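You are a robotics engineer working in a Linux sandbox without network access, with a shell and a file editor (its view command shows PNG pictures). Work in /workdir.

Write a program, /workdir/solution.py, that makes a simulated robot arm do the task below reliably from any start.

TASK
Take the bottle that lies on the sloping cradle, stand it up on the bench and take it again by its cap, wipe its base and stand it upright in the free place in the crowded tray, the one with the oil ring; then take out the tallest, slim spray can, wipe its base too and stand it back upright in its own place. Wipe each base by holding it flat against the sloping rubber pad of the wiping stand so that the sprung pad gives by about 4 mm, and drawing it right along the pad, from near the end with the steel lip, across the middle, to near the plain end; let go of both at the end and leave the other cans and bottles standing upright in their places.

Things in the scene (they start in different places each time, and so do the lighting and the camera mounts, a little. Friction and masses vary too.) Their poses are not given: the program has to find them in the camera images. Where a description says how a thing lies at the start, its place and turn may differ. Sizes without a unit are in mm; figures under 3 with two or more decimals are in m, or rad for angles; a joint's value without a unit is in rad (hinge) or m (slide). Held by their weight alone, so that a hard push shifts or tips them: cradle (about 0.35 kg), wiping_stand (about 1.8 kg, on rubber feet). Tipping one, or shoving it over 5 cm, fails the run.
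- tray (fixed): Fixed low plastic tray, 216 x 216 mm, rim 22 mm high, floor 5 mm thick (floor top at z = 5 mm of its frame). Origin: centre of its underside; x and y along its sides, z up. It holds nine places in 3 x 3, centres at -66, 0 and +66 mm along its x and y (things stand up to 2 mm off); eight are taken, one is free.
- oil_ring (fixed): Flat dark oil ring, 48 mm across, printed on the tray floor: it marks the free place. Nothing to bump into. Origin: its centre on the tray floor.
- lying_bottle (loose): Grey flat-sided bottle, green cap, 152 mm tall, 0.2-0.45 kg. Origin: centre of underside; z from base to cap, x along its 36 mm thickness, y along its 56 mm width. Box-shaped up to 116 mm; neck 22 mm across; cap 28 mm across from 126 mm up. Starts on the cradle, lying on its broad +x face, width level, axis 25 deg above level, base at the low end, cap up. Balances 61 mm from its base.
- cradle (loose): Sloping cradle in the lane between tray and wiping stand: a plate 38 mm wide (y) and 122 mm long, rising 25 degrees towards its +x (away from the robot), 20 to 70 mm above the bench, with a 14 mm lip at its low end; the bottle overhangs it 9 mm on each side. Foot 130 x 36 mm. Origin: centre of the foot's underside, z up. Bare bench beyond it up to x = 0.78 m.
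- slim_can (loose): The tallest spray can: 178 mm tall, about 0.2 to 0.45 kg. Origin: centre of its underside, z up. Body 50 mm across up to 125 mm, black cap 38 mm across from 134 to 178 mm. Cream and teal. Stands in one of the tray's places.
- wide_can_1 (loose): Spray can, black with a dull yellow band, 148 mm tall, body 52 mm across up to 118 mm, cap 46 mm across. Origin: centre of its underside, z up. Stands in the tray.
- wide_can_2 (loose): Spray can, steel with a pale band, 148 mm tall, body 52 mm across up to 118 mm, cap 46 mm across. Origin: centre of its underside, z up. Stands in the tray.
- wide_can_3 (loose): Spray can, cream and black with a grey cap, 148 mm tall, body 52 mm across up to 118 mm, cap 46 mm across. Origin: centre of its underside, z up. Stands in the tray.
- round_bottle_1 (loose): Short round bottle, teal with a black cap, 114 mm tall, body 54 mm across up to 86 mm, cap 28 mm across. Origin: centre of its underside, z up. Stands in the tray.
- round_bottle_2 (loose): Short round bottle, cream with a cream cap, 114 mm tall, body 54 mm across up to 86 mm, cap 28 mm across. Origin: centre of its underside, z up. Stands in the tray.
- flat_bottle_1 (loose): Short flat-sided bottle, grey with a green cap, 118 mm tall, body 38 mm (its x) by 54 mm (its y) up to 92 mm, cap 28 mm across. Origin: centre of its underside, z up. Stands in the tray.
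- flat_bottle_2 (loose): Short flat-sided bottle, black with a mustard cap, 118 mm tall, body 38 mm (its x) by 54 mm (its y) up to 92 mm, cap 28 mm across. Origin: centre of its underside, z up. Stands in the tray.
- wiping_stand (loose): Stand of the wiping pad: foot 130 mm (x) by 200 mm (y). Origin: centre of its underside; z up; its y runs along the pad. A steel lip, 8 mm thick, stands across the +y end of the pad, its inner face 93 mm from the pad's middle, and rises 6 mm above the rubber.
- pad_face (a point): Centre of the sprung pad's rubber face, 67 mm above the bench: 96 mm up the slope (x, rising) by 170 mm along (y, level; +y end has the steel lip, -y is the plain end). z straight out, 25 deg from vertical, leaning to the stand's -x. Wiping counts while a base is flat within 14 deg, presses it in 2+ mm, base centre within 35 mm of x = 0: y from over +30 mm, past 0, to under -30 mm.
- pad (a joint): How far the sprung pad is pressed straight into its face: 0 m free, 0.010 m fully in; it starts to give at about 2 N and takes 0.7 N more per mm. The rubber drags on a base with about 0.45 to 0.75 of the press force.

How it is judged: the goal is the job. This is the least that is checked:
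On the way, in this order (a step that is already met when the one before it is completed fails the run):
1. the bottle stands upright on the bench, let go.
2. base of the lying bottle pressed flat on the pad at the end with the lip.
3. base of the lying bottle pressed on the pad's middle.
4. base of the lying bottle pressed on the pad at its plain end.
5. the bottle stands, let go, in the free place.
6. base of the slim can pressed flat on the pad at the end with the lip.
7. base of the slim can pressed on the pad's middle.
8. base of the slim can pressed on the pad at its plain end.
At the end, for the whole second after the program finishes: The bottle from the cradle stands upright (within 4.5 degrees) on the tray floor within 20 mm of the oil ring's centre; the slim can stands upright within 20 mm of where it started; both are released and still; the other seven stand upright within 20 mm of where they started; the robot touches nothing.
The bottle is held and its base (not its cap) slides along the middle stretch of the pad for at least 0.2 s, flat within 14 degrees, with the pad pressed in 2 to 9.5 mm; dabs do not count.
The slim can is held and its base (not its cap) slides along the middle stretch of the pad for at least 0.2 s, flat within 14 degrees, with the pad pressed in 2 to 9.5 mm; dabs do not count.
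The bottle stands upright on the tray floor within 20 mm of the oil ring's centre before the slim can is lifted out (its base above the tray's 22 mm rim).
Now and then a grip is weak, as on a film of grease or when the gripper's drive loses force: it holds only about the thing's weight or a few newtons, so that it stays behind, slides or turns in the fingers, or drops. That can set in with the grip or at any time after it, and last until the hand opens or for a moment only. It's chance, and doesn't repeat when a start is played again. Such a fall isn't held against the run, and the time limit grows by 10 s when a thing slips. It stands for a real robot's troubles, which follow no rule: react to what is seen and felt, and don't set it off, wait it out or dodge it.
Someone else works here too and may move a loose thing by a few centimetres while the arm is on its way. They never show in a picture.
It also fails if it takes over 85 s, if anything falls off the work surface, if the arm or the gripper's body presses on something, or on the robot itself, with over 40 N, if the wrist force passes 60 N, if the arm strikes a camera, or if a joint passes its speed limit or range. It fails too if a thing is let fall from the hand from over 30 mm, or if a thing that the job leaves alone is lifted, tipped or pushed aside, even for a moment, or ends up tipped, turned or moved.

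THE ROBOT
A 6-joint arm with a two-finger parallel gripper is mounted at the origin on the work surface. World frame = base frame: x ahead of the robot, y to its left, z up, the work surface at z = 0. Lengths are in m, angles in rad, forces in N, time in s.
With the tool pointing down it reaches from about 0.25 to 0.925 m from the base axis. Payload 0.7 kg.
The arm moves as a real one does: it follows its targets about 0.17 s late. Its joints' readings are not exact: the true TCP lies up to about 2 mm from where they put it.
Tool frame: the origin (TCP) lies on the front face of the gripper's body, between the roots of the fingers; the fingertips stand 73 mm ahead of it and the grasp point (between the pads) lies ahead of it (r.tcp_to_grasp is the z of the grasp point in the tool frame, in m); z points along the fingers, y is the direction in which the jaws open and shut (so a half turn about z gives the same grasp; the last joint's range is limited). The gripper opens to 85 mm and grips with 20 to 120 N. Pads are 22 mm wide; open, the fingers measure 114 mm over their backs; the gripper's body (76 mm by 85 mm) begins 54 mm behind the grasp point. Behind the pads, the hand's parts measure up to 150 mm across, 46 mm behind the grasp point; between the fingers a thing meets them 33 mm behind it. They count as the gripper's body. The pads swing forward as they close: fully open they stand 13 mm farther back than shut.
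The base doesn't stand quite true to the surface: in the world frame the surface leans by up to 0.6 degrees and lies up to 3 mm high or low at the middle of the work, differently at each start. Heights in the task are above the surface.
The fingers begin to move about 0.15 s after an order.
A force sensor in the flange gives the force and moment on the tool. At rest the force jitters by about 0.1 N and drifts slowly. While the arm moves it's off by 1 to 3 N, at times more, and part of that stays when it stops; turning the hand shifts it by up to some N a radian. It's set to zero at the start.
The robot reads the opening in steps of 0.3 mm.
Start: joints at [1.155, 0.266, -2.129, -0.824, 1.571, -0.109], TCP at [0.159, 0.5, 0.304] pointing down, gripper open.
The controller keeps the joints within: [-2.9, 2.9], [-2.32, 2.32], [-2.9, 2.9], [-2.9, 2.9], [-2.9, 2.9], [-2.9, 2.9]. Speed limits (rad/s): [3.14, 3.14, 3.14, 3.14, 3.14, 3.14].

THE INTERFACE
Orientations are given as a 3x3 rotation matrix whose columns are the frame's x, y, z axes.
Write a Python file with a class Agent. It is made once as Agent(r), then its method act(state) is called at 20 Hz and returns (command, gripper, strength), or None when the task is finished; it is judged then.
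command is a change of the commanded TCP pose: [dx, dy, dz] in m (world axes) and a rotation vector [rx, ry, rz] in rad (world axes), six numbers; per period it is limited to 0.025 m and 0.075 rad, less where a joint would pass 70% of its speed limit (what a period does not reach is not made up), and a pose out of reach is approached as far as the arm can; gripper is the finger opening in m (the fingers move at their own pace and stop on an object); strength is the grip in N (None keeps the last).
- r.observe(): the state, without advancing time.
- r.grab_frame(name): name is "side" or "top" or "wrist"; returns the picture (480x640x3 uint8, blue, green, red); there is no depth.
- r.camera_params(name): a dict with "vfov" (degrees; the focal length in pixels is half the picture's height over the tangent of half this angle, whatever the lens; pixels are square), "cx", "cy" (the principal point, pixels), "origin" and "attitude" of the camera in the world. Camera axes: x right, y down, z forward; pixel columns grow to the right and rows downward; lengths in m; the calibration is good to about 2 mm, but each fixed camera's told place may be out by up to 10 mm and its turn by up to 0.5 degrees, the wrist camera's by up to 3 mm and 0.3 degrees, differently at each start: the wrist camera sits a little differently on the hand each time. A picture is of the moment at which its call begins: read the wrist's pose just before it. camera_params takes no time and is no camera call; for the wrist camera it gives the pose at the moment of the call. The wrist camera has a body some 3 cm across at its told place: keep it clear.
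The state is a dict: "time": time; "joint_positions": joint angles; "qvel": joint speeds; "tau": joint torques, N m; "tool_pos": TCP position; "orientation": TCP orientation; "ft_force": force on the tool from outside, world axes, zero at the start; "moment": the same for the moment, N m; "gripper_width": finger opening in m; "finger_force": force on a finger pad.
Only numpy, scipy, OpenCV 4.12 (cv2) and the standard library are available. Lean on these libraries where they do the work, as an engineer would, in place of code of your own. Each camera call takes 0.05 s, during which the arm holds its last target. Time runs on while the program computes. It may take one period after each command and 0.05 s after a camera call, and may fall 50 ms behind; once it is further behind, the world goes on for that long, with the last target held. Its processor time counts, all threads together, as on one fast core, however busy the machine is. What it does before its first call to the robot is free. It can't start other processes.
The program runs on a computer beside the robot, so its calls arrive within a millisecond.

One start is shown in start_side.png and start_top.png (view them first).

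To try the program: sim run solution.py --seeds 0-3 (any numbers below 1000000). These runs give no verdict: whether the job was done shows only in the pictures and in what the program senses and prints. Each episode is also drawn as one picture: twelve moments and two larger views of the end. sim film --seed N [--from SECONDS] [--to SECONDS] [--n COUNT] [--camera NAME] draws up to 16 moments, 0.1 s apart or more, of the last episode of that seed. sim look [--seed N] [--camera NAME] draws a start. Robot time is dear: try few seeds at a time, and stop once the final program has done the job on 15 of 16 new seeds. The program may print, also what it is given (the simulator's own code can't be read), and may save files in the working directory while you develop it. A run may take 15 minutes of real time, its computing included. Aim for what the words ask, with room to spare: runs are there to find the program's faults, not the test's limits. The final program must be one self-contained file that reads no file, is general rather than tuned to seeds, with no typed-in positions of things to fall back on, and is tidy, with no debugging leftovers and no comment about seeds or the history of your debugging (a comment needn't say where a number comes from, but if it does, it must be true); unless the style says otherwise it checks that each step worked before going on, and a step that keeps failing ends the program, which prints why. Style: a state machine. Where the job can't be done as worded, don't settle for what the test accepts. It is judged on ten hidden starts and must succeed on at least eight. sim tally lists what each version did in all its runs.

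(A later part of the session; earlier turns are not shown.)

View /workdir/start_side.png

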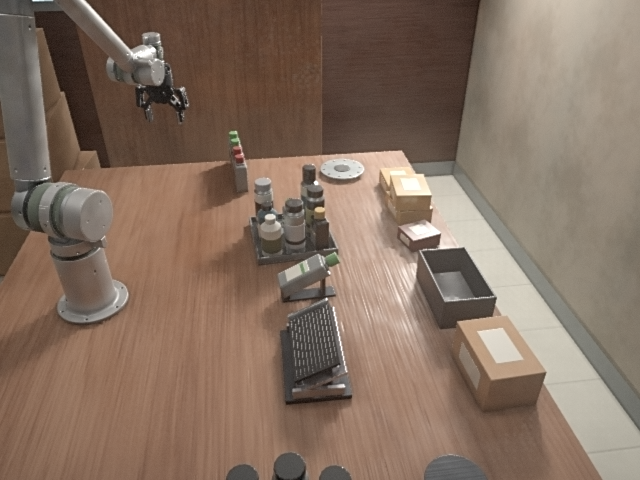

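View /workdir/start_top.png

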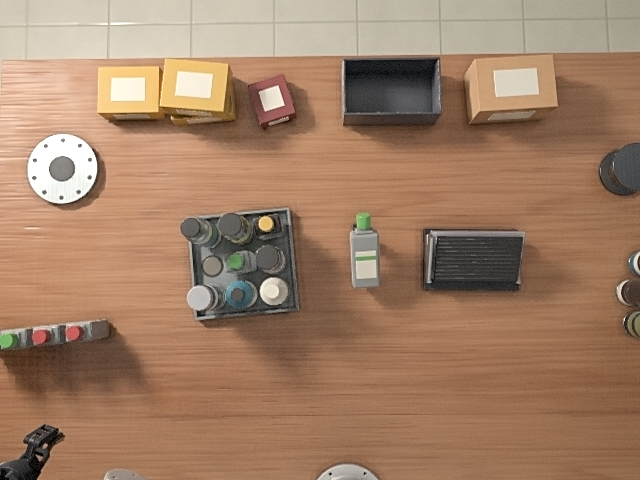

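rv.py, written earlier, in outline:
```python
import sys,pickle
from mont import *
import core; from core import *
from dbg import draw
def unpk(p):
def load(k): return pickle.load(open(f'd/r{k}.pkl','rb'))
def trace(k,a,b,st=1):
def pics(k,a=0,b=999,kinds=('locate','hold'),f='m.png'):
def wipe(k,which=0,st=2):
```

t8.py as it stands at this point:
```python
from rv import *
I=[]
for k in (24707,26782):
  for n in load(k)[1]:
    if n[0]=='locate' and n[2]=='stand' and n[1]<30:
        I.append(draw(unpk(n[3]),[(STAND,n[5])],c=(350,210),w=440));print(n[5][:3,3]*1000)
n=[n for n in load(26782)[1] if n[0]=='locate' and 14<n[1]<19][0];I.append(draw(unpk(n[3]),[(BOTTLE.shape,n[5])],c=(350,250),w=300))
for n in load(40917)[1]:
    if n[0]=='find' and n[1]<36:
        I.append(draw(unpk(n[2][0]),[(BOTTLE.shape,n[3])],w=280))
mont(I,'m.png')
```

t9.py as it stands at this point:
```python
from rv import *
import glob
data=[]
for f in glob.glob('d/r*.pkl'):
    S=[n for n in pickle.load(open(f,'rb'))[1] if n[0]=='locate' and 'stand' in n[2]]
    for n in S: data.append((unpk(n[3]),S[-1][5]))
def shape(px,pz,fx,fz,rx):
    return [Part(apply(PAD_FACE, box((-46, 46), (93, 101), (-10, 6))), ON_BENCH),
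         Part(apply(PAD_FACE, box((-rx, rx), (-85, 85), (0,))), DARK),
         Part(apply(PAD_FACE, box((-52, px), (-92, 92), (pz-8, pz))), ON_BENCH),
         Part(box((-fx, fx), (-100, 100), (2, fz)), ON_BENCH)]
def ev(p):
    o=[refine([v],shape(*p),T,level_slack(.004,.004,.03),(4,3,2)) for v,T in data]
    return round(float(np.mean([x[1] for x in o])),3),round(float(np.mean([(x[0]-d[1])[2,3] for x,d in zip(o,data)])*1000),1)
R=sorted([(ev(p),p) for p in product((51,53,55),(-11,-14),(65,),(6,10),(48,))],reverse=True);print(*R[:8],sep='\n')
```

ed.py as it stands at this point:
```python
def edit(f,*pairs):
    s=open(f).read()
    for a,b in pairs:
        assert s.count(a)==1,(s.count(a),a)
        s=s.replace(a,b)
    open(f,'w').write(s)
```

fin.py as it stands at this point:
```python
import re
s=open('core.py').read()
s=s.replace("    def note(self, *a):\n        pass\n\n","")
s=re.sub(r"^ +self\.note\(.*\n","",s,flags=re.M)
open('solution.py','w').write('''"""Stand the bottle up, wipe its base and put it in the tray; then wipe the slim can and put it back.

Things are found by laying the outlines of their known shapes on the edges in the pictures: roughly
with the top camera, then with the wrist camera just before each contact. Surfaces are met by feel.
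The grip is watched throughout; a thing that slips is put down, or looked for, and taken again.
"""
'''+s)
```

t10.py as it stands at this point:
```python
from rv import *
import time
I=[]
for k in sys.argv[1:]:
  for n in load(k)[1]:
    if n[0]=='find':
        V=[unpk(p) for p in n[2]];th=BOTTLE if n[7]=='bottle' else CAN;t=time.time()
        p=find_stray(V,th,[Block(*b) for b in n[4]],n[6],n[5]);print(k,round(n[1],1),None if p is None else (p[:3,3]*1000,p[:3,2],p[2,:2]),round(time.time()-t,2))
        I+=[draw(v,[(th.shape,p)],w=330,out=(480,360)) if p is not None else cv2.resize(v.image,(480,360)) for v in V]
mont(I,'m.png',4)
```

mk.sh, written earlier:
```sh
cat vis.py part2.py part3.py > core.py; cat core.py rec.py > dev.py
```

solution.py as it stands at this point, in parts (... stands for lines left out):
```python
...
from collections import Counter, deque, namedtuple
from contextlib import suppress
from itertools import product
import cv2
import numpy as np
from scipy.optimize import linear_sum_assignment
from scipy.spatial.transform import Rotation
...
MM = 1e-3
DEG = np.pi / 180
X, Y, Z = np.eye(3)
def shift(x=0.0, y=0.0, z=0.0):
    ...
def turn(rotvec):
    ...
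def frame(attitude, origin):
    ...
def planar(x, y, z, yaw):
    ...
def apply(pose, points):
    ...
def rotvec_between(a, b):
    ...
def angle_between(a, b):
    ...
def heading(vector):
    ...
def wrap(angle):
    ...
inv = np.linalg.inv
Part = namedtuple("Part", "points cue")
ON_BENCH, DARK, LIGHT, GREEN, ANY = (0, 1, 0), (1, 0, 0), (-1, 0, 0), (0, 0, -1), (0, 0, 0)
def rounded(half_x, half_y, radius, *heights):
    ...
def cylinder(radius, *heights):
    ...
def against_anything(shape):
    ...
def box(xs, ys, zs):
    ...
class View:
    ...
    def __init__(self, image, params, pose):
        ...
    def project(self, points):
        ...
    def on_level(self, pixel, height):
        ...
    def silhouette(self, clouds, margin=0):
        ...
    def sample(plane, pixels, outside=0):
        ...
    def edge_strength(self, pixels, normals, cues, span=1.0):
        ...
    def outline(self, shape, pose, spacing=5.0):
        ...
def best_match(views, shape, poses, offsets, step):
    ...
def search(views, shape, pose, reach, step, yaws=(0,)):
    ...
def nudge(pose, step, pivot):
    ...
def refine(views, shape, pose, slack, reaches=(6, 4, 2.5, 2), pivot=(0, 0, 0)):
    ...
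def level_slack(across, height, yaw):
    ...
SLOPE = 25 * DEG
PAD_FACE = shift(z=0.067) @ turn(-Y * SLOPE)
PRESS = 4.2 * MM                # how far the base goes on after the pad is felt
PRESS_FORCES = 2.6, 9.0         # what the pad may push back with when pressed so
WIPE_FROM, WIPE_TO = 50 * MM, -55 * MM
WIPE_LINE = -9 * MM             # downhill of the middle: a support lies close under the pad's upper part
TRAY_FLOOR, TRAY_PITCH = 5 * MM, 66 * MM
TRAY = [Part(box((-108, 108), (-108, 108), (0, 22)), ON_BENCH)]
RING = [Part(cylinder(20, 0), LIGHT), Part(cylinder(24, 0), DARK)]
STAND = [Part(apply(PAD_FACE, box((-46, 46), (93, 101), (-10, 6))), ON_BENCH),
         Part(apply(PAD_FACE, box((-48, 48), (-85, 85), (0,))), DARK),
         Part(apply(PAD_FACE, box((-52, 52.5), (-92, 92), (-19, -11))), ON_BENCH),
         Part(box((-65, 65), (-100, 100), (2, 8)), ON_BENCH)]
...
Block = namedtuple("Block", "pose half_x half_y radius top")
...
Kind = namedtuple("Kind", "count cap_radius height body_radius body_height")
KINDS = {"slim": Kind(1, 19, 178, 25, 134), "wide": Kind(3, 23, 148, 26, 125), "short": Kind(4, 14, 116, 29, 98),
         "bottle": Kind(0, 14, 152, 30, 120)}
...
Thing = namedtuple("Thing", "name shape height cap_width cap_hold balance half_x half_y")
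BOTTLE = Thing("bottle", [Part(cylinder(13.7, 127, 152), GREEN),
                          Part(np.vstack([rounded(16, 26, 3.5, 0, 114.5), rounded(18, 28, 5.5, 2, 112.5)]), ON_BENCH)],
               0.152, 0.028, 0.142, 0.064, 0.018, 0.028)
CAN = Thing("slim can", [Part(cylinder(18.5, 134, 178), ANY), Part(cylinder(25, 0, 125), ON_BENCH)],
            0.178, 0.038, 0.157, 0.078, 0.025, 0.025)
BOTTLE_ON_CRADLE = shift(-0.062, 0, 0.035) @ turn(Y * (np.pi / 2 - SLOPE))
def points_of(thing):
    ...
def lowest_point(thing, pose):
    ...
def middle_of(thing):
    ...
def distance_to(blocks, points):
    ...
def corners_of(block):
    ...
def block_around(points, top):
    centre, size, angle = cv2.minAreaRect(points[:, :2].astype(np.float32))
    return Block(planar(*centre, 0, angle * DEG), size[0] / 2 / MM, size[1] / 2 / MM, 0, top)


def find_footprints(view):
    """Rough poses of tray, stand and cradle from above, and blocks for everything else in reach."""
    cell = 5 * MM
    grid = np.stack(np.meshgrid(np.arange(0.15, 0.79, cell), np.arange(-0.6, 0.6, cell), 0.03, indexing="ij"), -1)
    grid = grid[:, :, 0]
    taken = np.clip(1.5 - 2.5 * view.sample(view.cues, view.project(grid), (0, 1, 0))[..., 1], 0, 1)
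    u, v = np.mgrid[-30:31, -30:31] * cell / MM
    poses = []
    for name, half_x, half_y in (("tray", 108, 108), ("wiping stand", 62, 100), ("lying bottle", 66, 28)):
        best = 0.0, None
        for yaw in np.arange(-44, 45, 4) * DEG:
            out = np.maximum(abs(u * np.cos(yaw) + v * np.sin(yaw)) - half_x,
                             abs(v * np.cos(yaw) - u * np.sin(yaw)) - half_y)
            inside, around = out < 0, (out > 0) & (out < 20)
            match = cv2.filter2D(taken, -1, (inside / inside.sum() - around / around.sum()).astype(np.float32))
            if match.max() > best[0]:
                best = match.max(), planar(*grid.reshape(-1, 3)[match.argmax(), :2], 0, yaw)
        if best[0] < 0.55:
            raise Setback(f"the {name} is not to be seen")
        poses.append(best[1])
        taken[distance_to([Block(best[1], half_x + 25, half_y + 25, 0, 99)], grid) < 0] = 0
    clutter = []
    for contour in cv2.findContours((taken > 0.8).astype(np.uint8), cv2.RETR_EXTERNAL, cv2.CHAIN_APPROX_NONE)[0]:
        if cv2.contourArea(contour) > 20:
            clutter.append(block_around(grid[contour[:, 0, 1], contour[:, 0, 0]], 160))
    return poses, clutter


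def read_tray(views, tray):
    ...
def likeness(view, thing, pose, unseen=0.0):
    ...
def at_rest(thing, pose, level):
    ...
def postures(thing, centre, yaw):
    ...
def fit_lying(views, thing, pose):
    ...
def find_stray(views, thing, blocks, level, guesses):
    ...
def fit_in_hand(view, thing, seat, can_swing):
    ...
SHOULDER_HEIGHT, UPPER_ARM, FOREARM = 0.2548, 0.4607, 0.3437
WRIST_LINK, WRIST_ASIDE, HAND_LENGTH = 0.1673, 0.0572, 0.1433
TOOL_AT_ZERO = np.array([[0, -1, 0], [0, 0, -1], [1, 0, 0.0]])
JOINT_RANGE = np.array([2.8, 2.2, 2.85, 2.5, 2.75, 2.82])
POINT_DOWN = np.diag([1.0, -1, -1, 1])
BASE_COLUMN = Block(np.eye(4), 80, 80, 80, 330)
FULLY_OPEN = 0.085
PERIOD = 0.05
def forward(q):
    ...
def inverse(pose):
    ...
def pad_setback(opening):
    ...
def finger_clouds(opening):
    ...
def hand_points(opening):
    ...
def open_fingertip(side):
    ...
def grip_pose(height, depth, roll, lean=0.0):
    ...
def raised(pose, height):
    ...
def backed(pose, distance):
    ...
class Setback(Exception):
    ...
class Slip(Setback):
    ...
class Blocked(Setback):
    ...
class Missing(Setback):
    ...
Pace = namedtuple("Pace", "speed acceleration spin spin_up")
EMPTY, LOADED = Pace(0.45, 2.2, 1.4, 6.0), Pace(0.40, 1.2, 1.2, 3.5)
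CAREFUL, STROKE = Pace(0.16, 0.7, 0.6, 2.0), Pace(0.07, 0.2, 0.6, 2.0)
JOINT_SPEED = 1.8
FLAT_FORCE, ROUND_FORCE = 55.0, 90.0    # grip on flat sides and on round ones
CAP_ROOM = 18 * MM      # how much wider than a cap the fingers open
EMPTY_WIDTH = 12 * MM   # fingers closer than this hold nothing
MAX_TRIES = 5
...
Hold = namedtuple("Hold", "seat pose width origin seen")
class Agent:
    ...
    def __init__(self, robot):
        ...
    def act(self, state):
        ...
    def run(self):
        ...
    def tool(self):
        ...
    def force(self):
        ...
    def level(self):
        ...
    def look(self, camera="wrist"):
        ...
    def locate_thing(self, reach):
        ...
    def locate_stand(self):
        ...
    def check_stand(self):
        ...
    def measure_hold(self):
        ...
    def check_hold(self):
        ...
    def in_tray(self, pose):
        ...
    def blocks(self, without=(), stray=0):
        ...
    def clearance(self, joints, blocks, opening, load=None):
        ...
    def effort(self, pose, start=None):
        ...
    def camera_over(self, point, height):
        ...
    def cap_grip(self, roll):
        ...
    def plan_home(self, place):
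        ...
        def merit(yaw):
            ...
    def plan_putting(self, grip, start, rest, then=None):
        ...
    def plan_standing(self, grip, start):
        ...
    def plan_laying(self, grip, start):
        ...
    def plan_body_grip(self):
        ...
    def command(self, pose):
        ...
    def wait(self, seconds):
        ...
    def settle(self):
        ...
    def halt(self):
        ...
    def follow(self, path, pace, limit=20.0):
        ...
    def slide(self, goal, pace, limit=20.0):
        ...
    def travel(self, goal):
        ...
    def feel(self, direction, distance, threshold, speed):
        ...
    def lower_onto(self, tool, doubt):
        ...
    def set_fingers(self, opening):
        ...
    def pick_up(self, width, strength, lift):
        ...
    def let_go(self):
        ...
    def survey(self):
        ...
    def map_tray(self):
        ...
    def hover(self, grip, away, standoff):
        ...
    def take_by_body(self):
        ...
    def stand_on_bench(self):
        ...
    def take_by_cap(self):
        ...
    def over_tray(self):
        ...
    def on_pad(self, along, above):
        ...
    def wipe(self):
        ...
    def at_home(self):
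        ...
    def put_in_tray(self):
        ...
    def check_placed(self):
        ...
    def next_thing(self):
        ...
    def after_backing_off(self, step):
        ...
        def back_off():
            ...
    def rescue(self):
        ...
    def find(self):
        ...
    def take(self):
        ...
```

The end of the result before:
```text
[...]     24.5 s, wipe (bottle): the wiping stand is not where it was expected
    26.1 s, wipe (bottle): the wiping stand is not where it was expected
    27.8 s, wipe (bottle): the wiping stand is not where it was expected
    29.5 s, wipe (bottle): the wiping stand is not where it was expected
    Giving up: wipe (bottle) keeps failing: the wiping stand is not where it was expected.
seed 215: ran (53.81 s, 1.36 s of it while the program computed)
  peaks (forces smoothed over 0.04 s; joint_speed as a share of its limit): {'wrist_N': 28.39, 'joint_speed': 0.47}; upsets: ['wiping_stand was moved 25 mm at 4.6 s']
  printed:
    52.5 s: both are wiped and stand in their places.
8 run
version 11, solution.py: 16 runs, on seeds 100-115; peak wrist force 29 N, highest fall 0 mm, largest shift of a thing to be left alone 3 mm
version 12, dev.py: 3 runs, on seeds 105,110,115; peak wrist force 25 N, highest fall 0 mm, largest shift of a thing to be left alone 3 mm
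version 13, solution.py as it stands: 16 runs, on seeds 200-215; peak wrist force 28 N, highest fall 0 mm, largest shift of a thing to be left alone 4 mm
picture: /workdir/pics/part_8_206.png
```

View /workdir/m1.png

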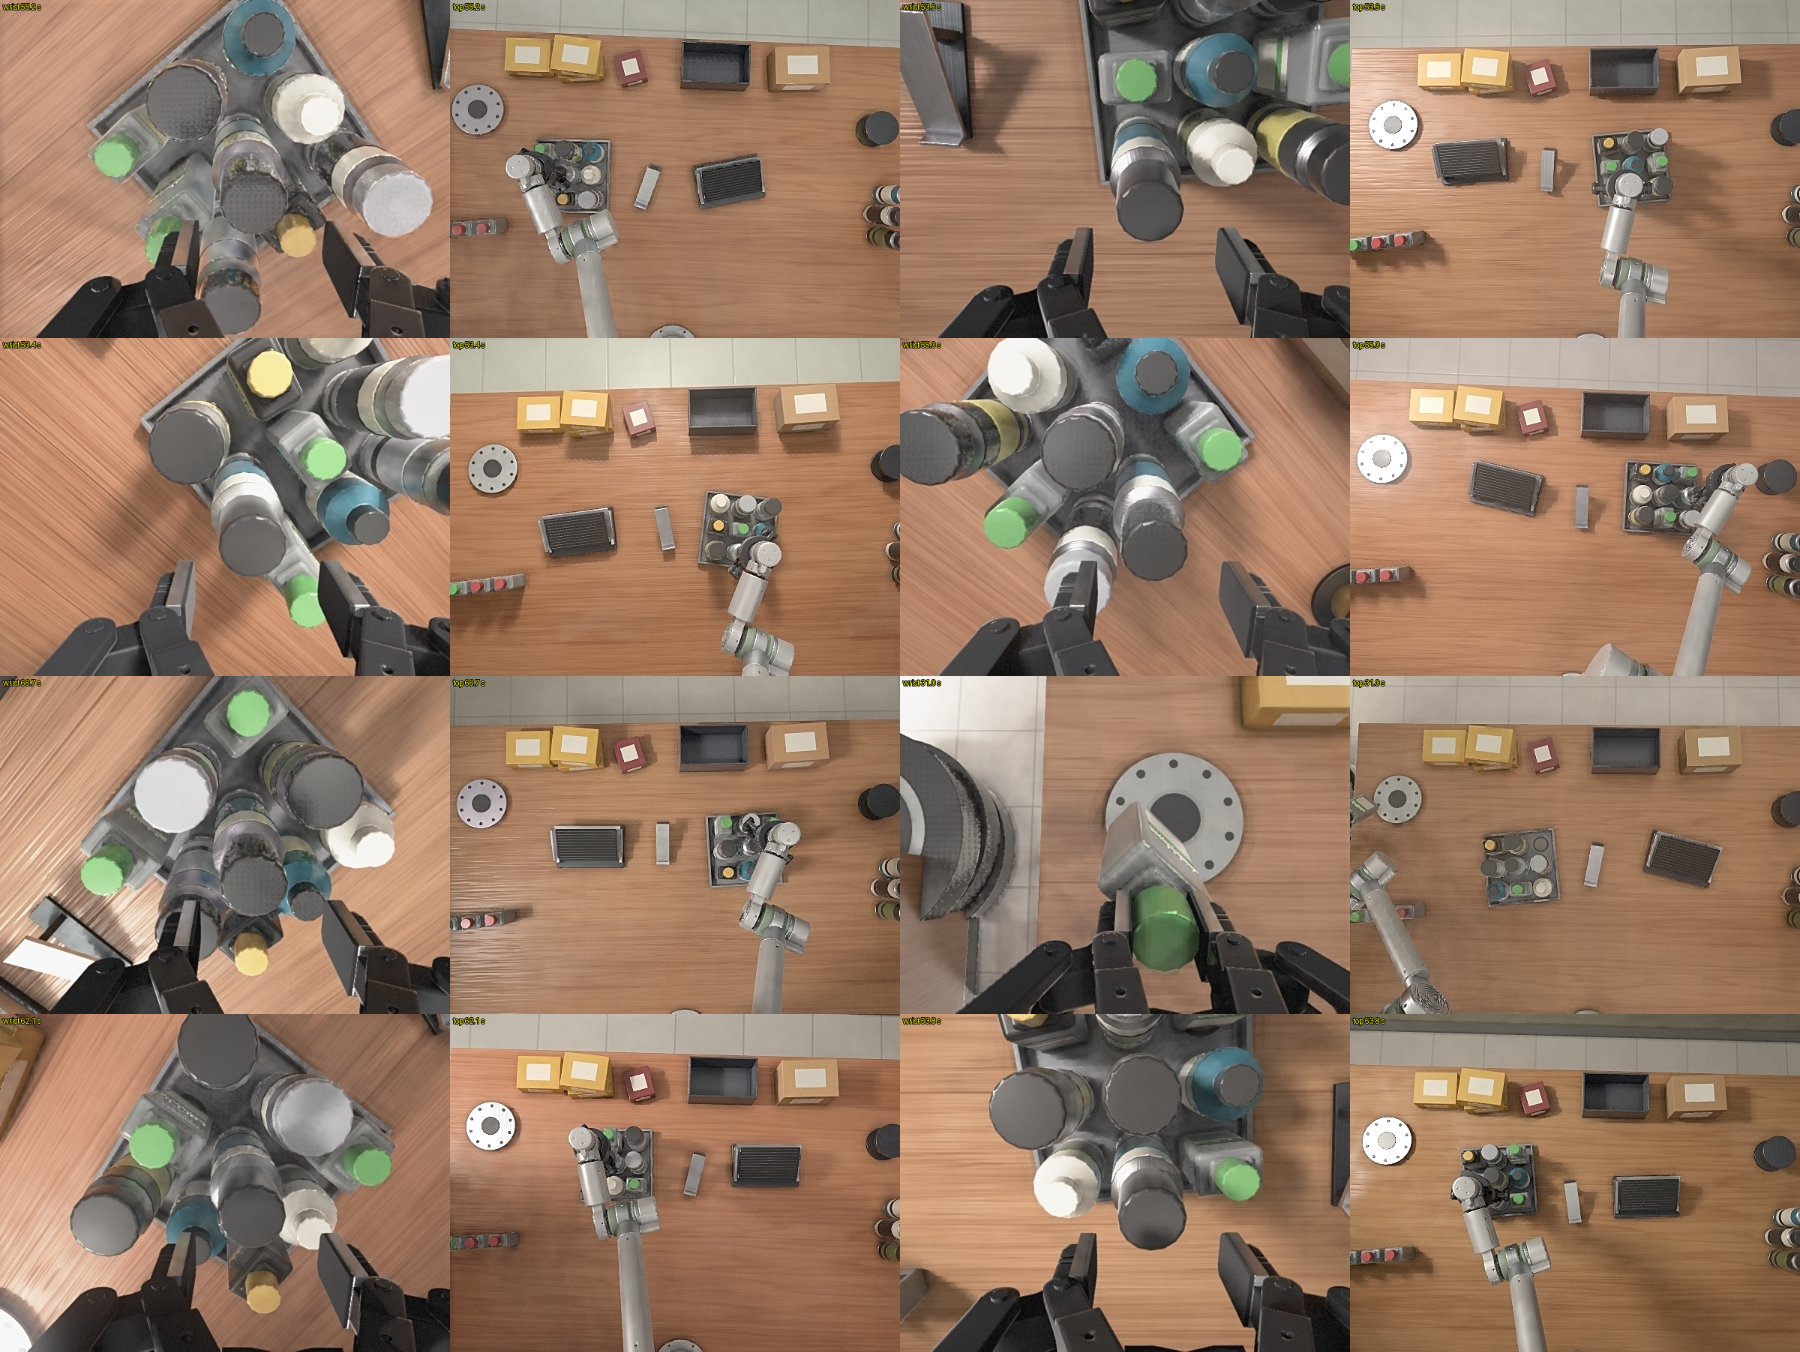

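```bash
cd /workdir && sim look --seed 214 --camera top; sed -n 85,135p vis.py; python3 -c "
import pickle;d=pickle.load(open('d/v0.pkl','rb'));print(type(d),len(d));x=d[0] if isinstance(d,(list,tuple)) else d;print([type(i) for i in x] if not isinstance(x,dict) else x.keys())"; cat p1.py | head -30; ls pics | grep look
```

View /workdir/pics/part_8_206.png

```text
picture: /workdir/pics/look_9.png
def against_anything(shape):
    return [part._replace(cue=ANY) if part.cue == ON_BENCH else part for part in shape]


def box(xs, ys, zs):
    return np.array([(x, y, z) for x in xs for y in ys for z in zs]) * MM


# ---------------------------------------------------------------- pictures

class View:
    """One picture with the pose of the camera that took it."""

    def __init__(self, image, params, pose):
        self.image, self.pose = image, pose
        self.focal = image.shape[0] / 2 / np.tan(params["vfov"] * DEG / 2)
        self.centre = np.array([params["cx"], params["cy"]]) - 0.5
        blue, green, red = cv2.split(cv2.GaussianBlur(image.astype(np.float32), (0, 0), 0.8))
        total = blue + green + red + 30
        wood = (red - blue) / total
        wood /= np.clip(np.percentile(wood[::8, ::8], 75), 0.13, 0.25)
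        self.cues = cv2.merge([np.sqrt(total) / 3, wood, 3.5 * (green - np.maximum(red, blue)) / total])
        self.hidden = np.ones(image.shape[:2], np.uint8)
        self.hidden[4:-4, 4:-4] = 0

    def project(self, points):
        local = (points - self.pose[:3, 3]) @ self.pose[:3, :3]
        return self.centre + self.focal * local[..., :2] / np.maximum(local[..., 2:], 0.01)

    def on_level(self, pixel, height):
        """Where the ray through a pixel meets a level plane."""
        ray = self.pose[:3, :3] @ np.r_[(np.asarray(pixel) - self.centre) / self.focal, 1]
        return self.pose[:3, 3] + ray * (height - self.pose[2, 3]) / ray[2]

    def silhouette(self, clouds, margin=0):
        mask = np.zeros_like(self.hidden)
        for cloud in clouds:
            hull = cv2.convexHull(np.clip(self.project(cloud), -5e3, 5e3).round().astype(np.int32))
            cv2.fillConvexPoly(mask, hull, 1)
            if margin:
                cv2.polylines(mask, [hull], True, 1, 2 * margin)
        return mask

    @staticmethod
    def sample(plane, pixels, outside=0):
        grid = np.ascontiguousarray(pixels, np.float32).reshape(-1, pixels.shape[-2], 2)
        values = cv2.remap(plane, grid, None, cv2.INTER_LINEAR, borderValue=outside)
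        return values.reshape(pixels.shape[:-1] + plane.shape[2:])

    def edge_strength(self, pixels, normals, cues, span=1.0):
        """How strongly the expected change shows at pixels[..., i, :], across normals[i]."""
<class 'list'> 8
[<class 'str'>, <class 'dict'>, <class 'dict'>, <class 'numpy.ndarray'>]
import numpy as np, pickle, cv2, time, glob
from scipy.spatial.transform import Rotation as Ro
def down(yaw,pitch=0):
    return (Ro.from_euler('z',yaw)*Ro.from_euler('y',-pitch)).as_matrix()@np.diag([1,-1,-1.])
class Agent:
    def __init__(s,r):
        s.r=r; s.g=s.run(); s.D=[]
    def act(s,st):
        s.st=st
        return next(s.g,None)
    def snap(s,n):
        c=s.r.camera_params(n); st=s.r.observe(); s.D.append((n,c,st,s.r.grab_frame(n)))
    def move(s,p,R,T):
        n=int(T/.05); dp=np.array(p)-s.p; w=Ro.from_matrix(R@s.R.T).as_rotvec(); u=np.linspace(0,1,n+1); u=3*u*u-2*u**3
        for d in np.diff(u): yield np.r_[dp*d,w*d],.085,60
        s.p=np.array(p);s.R=R
        for i in range(7): yield np.zeros(6),.085,60
    def run(s):
        s.p=np.array(s.st['tool_pos']);s.R=np.array(s.st['orientation'])
        s.snap('top');s.snap('side');s.snap('wrist')
        for p,R,T in [((.46,.22,.42),down(0,.31),1.8),((.46,0,.32),down(0,.31),1),((.46,-.25,.42),down(0,.31),1.1),((.52,-.22,.33),down(1.5),1.7),((.52,.22,.33),down(1.5),1.5)]:
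            yield from s.move(p,R,T); s.snap('wrist')
        k=int(s.D[0][3].sum()%100000); pickle.dump(s.D,open('d/v%d.pkl'%k,'wb')); print(k,s.D[0][1],s.D[2][1]['vfov'])
look_1.png
look_2.png
look_3.png
look_4.png
look_5.png
look_6.png
look_7.png
look_8.png
look_9.png
```

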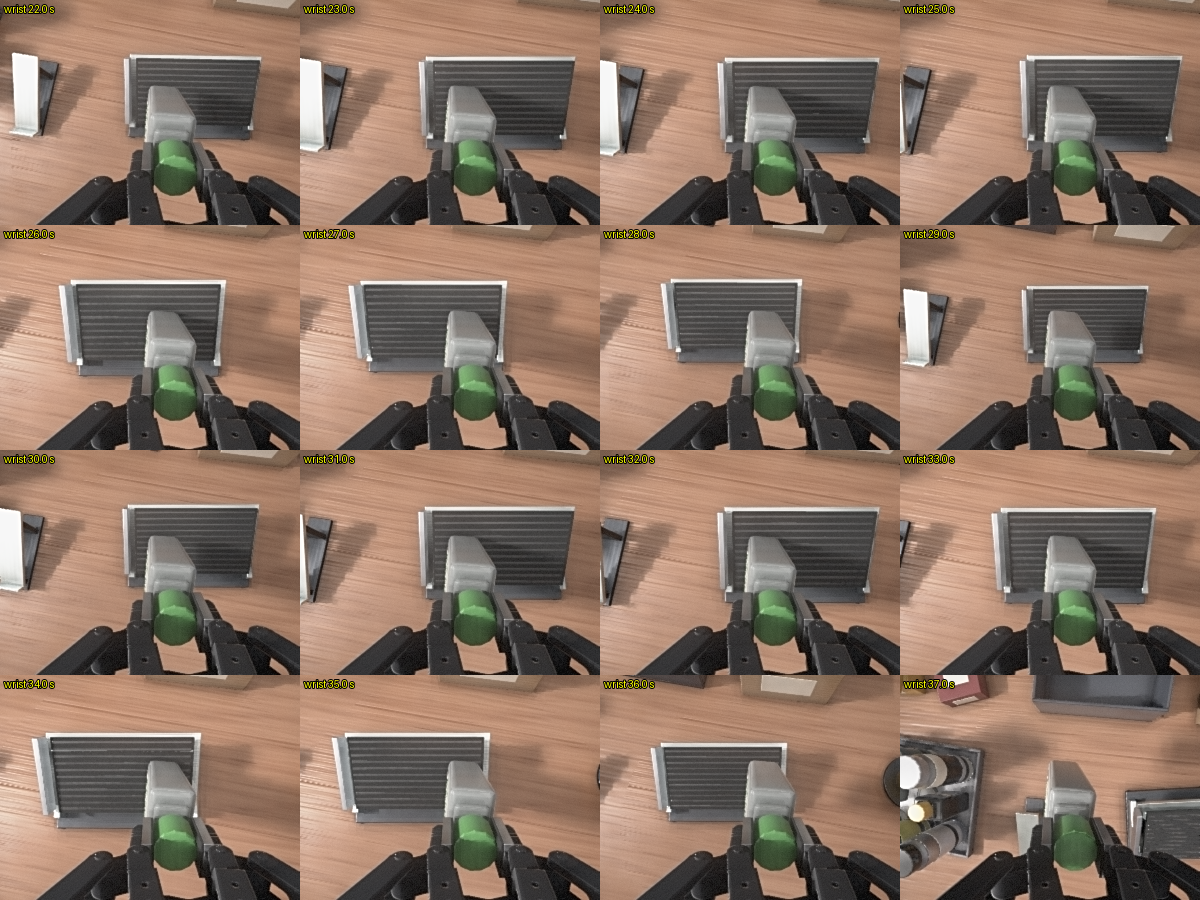

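```bash
cd /workdir && cat > t8.py <<'E'
from rv import *
P=pickle.load(open('d/v0.pkl','rb'))[0][1]; print(P)
im=cv2.imread('pics/look_9.png'); print(im.shape)
im=cv2.resize(im,(640,480))
v=View(im,P,frame(P['attitude'],P['origin']))
ps,cl=find_footprints(v); print([p[:2,3] for p in ps])
cell=5*MM
grid=np.stack(np.meshgrid(np.arange(0.15,0.79,cell),np.arange(-0.6,0.6,cell),0.03,indexing="ij"),-1)[:,:,0]
taken=np.clip(1.5-2.5*v.sample(v.cues,v.project(grid),(0,1,0))[...,1],0,1)
t=cv2.resize((taken[::-1,::-1]*255).astype(np.uint8),(900,480),interpolation=0)
cv2.imwrite('m.png',np.hstack([im,cv2.merge([t]*3)]))
E
python3 t8.py
```

View /workdir/m.png

```text
{'vfov': 45.32482904713854, 'cx': 322.3552041050595, 'cy': 238.2090658156753, 'origin': array([0.45, 0.01, 1.21]), 'attitude': array([[-0.01, -1.  ,  0.1 ],
       [-1.  ,  0.01,  0.  ],
       [-0.  , -0.1 , -1.  ]])}
(480, 640, 3)
[array([0.51, 0.18]), array([0.71, 0.59]), array([ 0.51, -0.04])]
```

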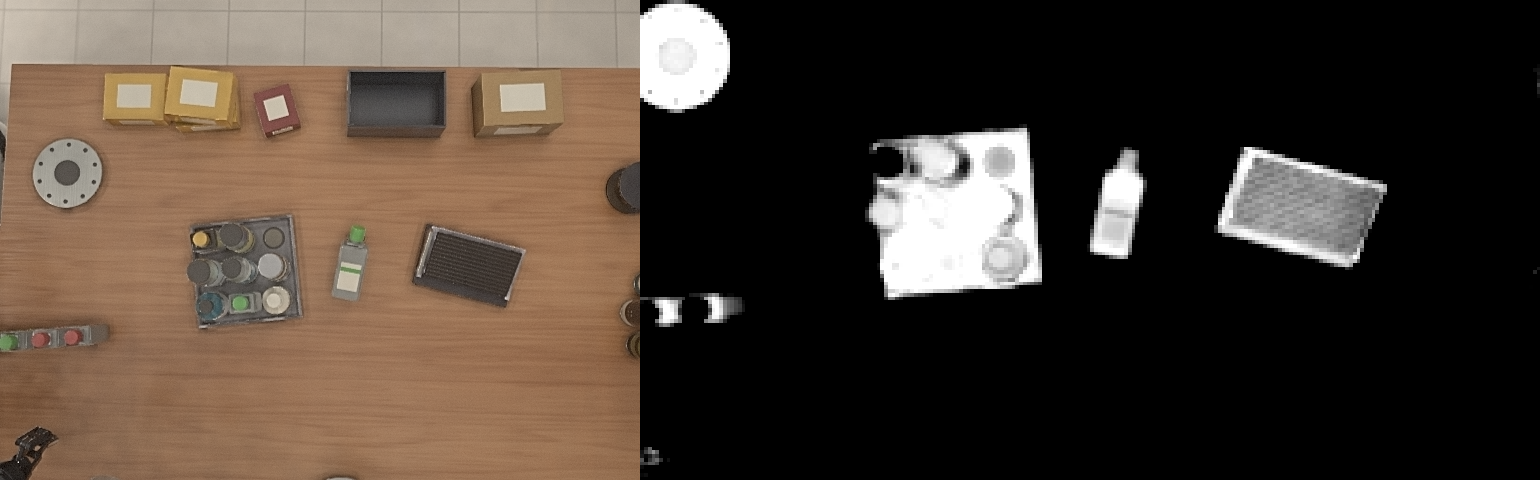

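```bash
cd /workdir && mkdir -p st && for s in $(seq 200 215) $(seq 100 115) $(seq 300 323); do f=$(sim look --seed $s --camera top | sed 's/picture: //'); cp $f st/$s.png; done
cat > t9.py <<'E'
import pickle,glob,cv2,numpy as np
src=open('solution.py').read()
old='''            match = cv2.filter2D(taken, -1, (inside / inside.sum() - around / around.sum()).astype(np.float32))
'''
assert old in src
src=src.replace("        if best[0] < 0.55:\n","        SC.append(best[0])\n        if best[0] < 0.55:\n")
new=src.replace("astype(np.float32))\n            if match","astype(np.float32), borderType=cv2.BORDER_CONSTANT)\n            if match"); assert new!=src
M=[]
for s in src,new:
    g={'SC':[]}; exec(s,g); M.append(g)
P=pickle.load(open('d/v0.pkl','rb'))[0][1]
for f in sorted(glob.glob('st/*.png')):
    im=cv2.imread(f); R=[]
    for g in M:
        g['SC'].clear()
        try: R.append(np.array(g['find_footprints'](g['View'](im,P,g['frame'](P['attitude'],P['origin'])))[0]))
        except Exception as e: R.append(np.zeros((3,4,4))); print(e)
    print(f,'same' if np.array_equal(*R) else 'DIFF',np.round(M[0]['SC'],2),np.round(M[1]['SC'],2),R[1][:,:2,3].round(2).tolist())
E
python3 t9.py
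```

```text
st/100.png same [0.81 0.72 0.79] [0.81 0.72 0.79] [[0.61, 0.21], [0.62, -0.26], [0.57, -0.02]]
st/101.png same [0.86 0.87 0.82] [0.86 0.87 0.82] [[0.6, -0.21], [0.64, 0.25], [0.62, 0.02]]
st/102.png same [0.85 0.84 0.82] [0.85 0.84 0.82] [[0.54, 0.27], [0.58, -0.19], [0.53, 0.04]]
st/103.png DIFF [0.79 0.89 0.81] [0.8  0.89 0.81] [[0.67, -0.23], [0.63, 0.24], [0.64, 0.01]]
st/104.png same [0.77 0.92 0.84] [0.77 0.92 0.84] [[0.61, 0.34], [0.58, -0.13], [0.58, 0.12]]
st/105.png same [0.92 0.94 0.85] [0.92 0.94 0.85] [[0.6, 0.11], [0.57, -0.38], [0.58, -0.16]]
st/106.png same [0.9  0.87 0.83] [0.9  0.87 0.83] [[0.63, -0.13], [0.62, 0.33], [0.56, 0.12]]
st/107.png same [0.8  0.91 0.83] [0.8  0.91 0.83] [[0.65, 0.29], [0.64, -0.18], [0.61, 0.07]]
st/108.png same [0.9  0.89 0.85] [0.9  0.89 0.85] [[0.54, 0.12], [0.49, -0.36], [0.48, -0.13]]
st/109.png same [0.86 0.87 0.82] [0.86 0.87 0.82] [[0.59, -0.16], [0.6, 0.32], [0.58, 0.06]]
st/110.png same [0.84 0.89 0.82] [0.84 0.89 0.82] [[0.49, -0.25], [0.53, 0.22], [0.51, -0.01]]
st/111.png same [0.9  0.88 0.84] [0.9  0.88 0.84] [[0.54, 0.15], [0.58, -0.32], [0.56, -0.08]]
st/112.png same [0.79 0.94 0.83] [0.79 0.94 0.83] [[0.53, 0.29], [0.52, -0.18], [0.52, 0.05]]
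st/113.png same [0.87 0.83 0.81] [0.87 0.83 0.81] [[0.49, 0.17], [0.51, -0.27], [0.51, -0.06]]
st/114.png same [0.75 0.95 0.84] [0.75 0.95 0.84] [[0.56, -0.33], [0.57, 0.13], [0.52, -0.11]]
st/115.png same [0.8  0.69 0.83] [0.8  0.69 0.83] [[0.48, -0.36], [0.52, 0.12], [0.5, -0.11]]
st/200.png same [0.82 0.92 0.84] [0.82 0.92 0.84] [[0.6, 0.32], [0.6, -0.15], [0.59, 0.1]]
st/201.png same [0.88 0.92 0.81] [0.88 0.92 0.81] [[0.61, 0.21], [0.58, -0.25], [0.52, -0.01]]
st/202.png same [0.9  0.9  0.83] [0.9  0.9  0.83] [[0.57, 0.21], [0.56, -0.25], [0.55, -0.01]]
st/203.png same [0.91 0.91 0.83] [0.91 0.91 0.83] [[0.53, 0.11], [0.51, -0.35], [0.49, -0.11]]
st/204.png same [0.8  0.93 0.82] [0.8  0.93 0.82] [[0.6, 0.34], [0.57, -0.14], [0.6, 0.1]]
st/205.png same [0.84 0.92 0.8 ] [0.84 0.92 0.8 ] [[0.64, 0.22], [0.62, -0.25], [0.59, -0.01]]
st/206.png same [0.83 0.78 0.82] [0.83 0.78 0.82] [[0.6, 0.19], [0.61, -0.27], [0.56, -0.03]]
st/207.png same [0.9  0.88 0.85] [0.9  0.88 0.85] [[0.63, 0.17], [0.66, -0.3], [0.6, -0.07]]
st/208.png same [0.82 0.92 0.83] [0.82 0.92 0.83] [[0.55, 0.32], [0.53, -0.14], [0.52, 0.1]]
st/209.png same [0.87 0.85 0.83] [0.87 0.85 0.83] [[0.5, -0.17], [0.5, 0.31], [0.51, 0.05]]
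st/210.png same [0.86 0.91 0.84] [0.86 0.91 0.84] [[0.55, -0.19], [0.59, 0.29], [0.58, 0.06]]
st/211.png same [0.88 0.95 0.81] [0.88 0.95 0.81] [[0.63, 0.19], [0.6, -0.26], [0.6, -0.04]]
st/212.png same [0.79 0.83 0.8 ] [0.79 0.83 0.8 ] [[0.57, -0.15], [0.6, 0.33], [0.57, 0.11]]
st/213.png same [0.77 0.74 0.83] [0.77 0.74 0.83] [[0.6, -0.24], [0.63, 0.23], [0.58, -0.0]]
st/214.png DIFF [0.8  0.65 0.76] [0.8  0.6  0.76] [[0.51, 0.18], [0.51, -0.28], [0.51, -0.04]]
st/215.png same [0.87 0.92 0.82] [0.87 0.92 0.82] [[0.58, 0.24], [0.54, -0.21], [0.52, 0.03]]
st/300.png DIFF [0.78 0.71 0.81] [0.78 0.59 0.81] [[0.64, -0.34], [0.63, 0.12], [0.59, -0.13]]
st/301.png same [0.79 0.91 0.82] [0.79 0.91 0.82] [[0.63, -0.3], [0.6, 0.16], [0.56, -0.07]]
st/302.png same [0.85 0.81 0.83] [0.85 0.81 0.83] [[0.57, -0.16], [0.59, 0.33], [0.53, 0.09]]
st/303.png same [0.8  0.91 0.83] [0.8  0.91 0.83] [[0.56, -0.24], [0.53, 0.23], [0.52, -0.01]]
st/304.png DIFF [0.81 0.71 0.8 ] [0.81 0.7  0.8 ] [[0.55, 0.28], [0.53, -0.19], [0.54, 0.03]]
st/305.png same [0.86 0.94 0.87] [0.86 0.94 0.87] [[0.51, -0.31], [0.56, 0.16], [0.51, -0.08]]
st/306.png same [0.82 0.71 0.8 ] [0.82 0.71 0.8 ] [[0.54, -0.18], [0.49, 0.28], [0.5, 0.06]]
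st/307.png same [0.83 0.77 0.77] [0.83 0.77 0.77] [[0.56, 0.26], [0.55, -0.22], [0.51, 0.04]]
st/308.png same [0.86 0.84 0.85] [0.86 0.84 0.85] [[0.56, -0.19], [0.58, 0.29], [0.52, 0.04]]
st/309.png same [0.83 0.91 0.83] [0.83 0.91 0.83] [[0.61, 0.32], [0.61, -0.13], [0.61, 0.11]]
st/310.png same [0.84 0.94 0.83] [0.84 0.94 0.83] [[0.65, 0.28], [0.63, -0.21], [0.63, 0.04]]
st/311.png same [0.83 0.89 0.84] [0.83 0.89 0.84] [[0.56, 0.31], [0.55, -0.15], [0.53, 0.09]]
st/312.png same [0.87 0.91 0.8 ] [0.87 0.91 0.8 ] [[0.53, 0.18], [0.52, -0.29], [0.5, -0.04]]
st/313.png same [0.91 0.91 0.86] [0.91 0.91 0.86] [[0.55, 0.13], [0.55, -0.33], [0.52, -0.11]]
st/314.png same [0.78 0.76 0.8 ] [0.78 0.76 0.8 ] [[0.52, -0.3], [0.56, 0.17], [0.51, -0.08]]
st/315.png same [0.88 0.82 0.83] [0.88 0.82 0.83] [[0.5, 0.11], [0.5, -0.36], [0.48, -0.12]]
st/316.png same [0.88 0.9  0.82] [0.88 0.9  0.82] [[0.59, 0.19], [0.54, -0.25], [0.51, -0.04]]
st/317.png same [0.86 0.74 0.81] [0.86 0.74 0.81] [[0.61, -0.16], [0.65, 0.31], [0.61, 0.07]]
st/318.png same [0.9  0.88 0.84] [0.9  0.88 0.84] [[0.57, 0.33], [0.54, -0.14], [0.51, 0.1]]
st/319.png same [0.84 0.93 0.85] [0.84 0.93 0.85] [[0.53, -0.29], [0.52, 0.18], [0.53, -0.05]]
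st/320.png same [0.88 0.92 0.82] [0.88 0.92 0.82] [[0.56, -0.29], [0.6, 0.18], [0.55, -0.07]]
st/321.png same [0.79 0.86 0.85] [0.79 0.86 0.85] [[0.58, -0.3], [0.61, 0.17], [0.56, -0.07]]
st/322.png same [0.83 0.66 0.8 ] [0.83 0.66 0.8 ] [[0.58, -0.3], [0.56, 0.18], [0.56, -0.08]]
st/323.png same [0.89 0.82 0.83] [0.89 0.82 0.83] [[0.59, -0.14], [0.6, 0.33], [0.6, 0.08]]
```

```bash
cd /workdir && python3 - <<'E'
from ed import edit
edit('part2.py',('''            match = cv2.filter2D(taken, -1, (inside / inside.sum() - around / around.sum()).astype(np.float32))
''','''            kernel = (inside / inside.sum() - around / around.sum()).astype(np.float32)
            match = cv2.filter2D(taken, -1, kernel, borderType=cv2.BORDER_CONSTANT)
'''),("best[0] < 0.55","best[0] < 0.5"))
E
cp solution.py solution_v13.bak; sh mk.sh; python3 fin.py; diff solution_v13.bak solution.py
cat > t10.py <<'E'
import pickle,glob,cv2,numpy as np
old={}; exec(open('solution_v13.bak').read(),old)
new={}; exec(open('solution.py').read(),new)
s=open('solution.py').read().replace('("lying bottle", 66, 28))','("lying bottle", 66, 28),("x",62,100))').replace("        if best[0] < 0.5:\n","        SC.append(best[0])\n        if 0:\n")
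run={'SC':[]}; exec(s,run)
P=pickle.load(open('d/v0.pkl','rb'))[0][1]; R=[]
ff=lambda g,im:g['find_footprints'](g['View'](im,P,g['frame'](P['attitude'],P['origin'])))
for f in sorted(glob.glob('st/*.png')):
    im=cv2.imread(f); run['SC'].clear(); ff(run,im); R.append(list(run['SC']))
    a,b=ff(old,im),ff(new,im)
    if pickle.dumps([a[0],[tuple(c) for c in a[1]]])!=pickle.dumps([b[0],[tuple(c) for c in b[1]]]): print(f,'differs',np.round(R[-1],2),abs(np.array(a[0])-b[0])[:,:2,3].max().round(3))
R=np.array(R); print('stand min',R[:,1].min(),'runner-up max',R[:,3].max(),'least margin',(R[:,1]-R[:,3]).min())
E
python3 t10.py
```

```text
327c327,328
<             match = cv2.filter2D(taken, -1, (inside / inside.sum() - around / around.sum()).astype(np.float32))
---
>             kernel = (inside / inside.sum() - around / around.sum()).astype(np.float32)
>             match = cv2.filter2D(taken, -1, kernel, borderType=cv2.BORDER_CONSTANT)
330c331
<         if best[0] < 0.55:
---
>         if best[0] < 0.5:
st/103.png differs [0.8  0.89 0.81 0.36] 0.005
st/214.png differs [0.8  0.6  0.76 0.5 ] 0.87
st/300.png differs [0.78 0.59 0.81 0.5 ] 0.48
st/304.png differs [0.81 0.7  0.8  0.46] 0.79
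stand min 0.59478176 runner-up max 0.513457 least margin 0.095953345
```

```bash
cd /workdir && sim run solution.py --seeds 214 | cut -c1-220; cp pics/$(ls -t pics | grep film_.*_214 | head -1) m.png; sim tally solution.py | tail -2; awk 'length>120' solution.py | wc -l; grep -cE 'seed|note\(|open\(' solution.py
```

View /workdir/m.png

```text
seed 214: ran (55.7 s, 1.55 s of it while the program computed)
  peaks (forces smoothed over 0.04 s; joint_speed as a share of its limit): {'wrist_N': 14.16, 'joint_speed': 0.47}; upsets: ['wiping_stand was moved 24 mm at 4.8 s']
  printed:
    54.4 s: both are wiped and stand in their places.
seed 214 drawn, picture: /workdir/pics/film_74_214.png
1 run
version 13, solution.py: 16 runs, on seeds 200-215; peak wrist force 28 N, highest fall 0 mm, largest shift of a thing to be left alone 4 mm
version 14, solution.py as it stands: 1 runs, on seeds 214; peak wrist force 14 N, highest fall 0 mm, largest shift of a thing to be left alone 3 mm
0
0
```

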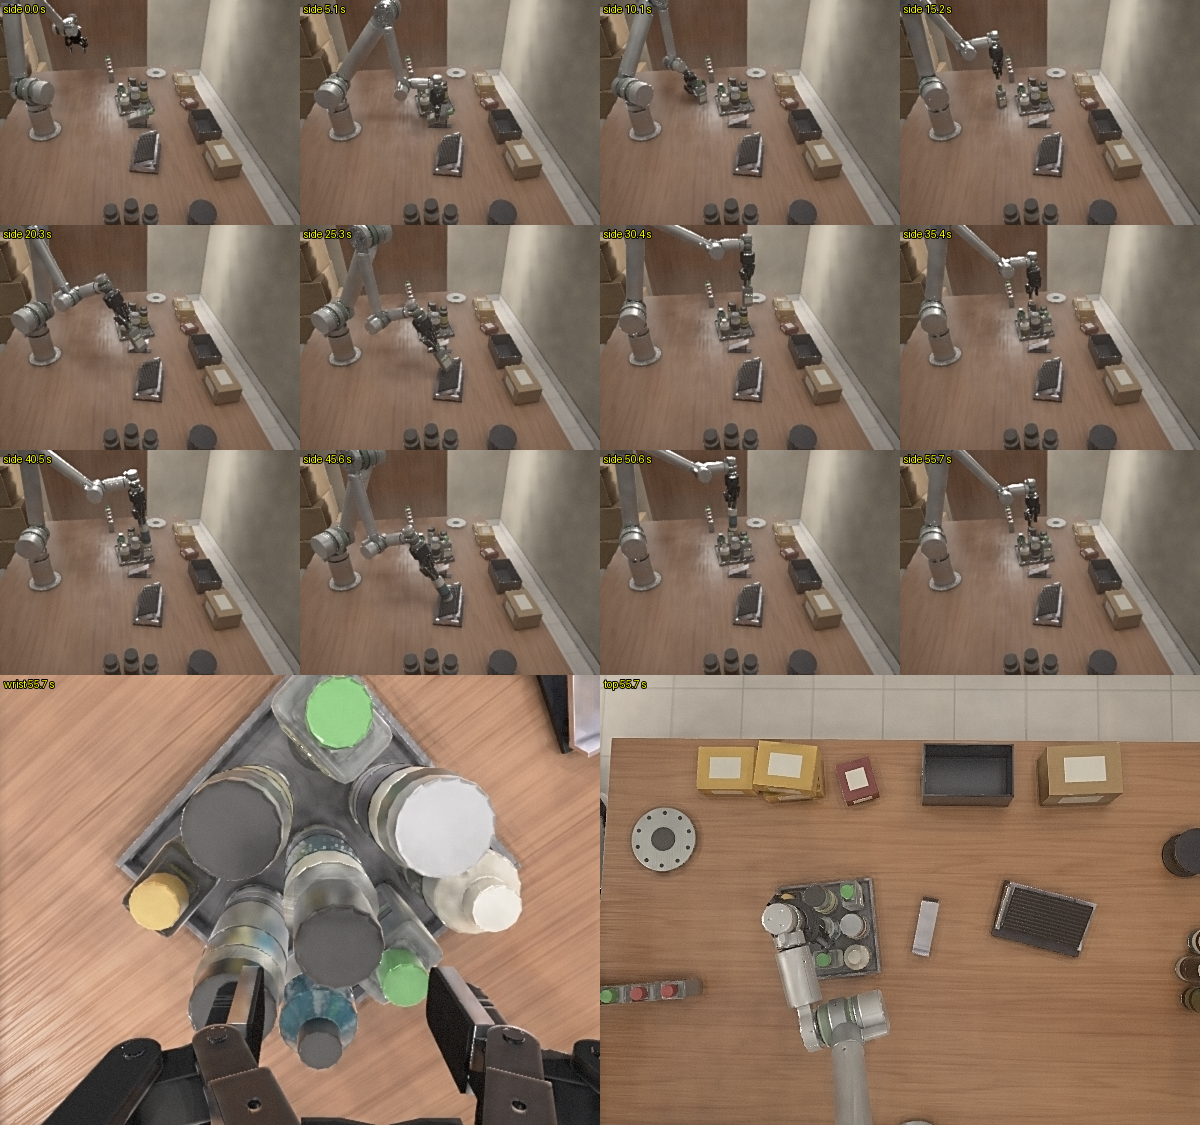

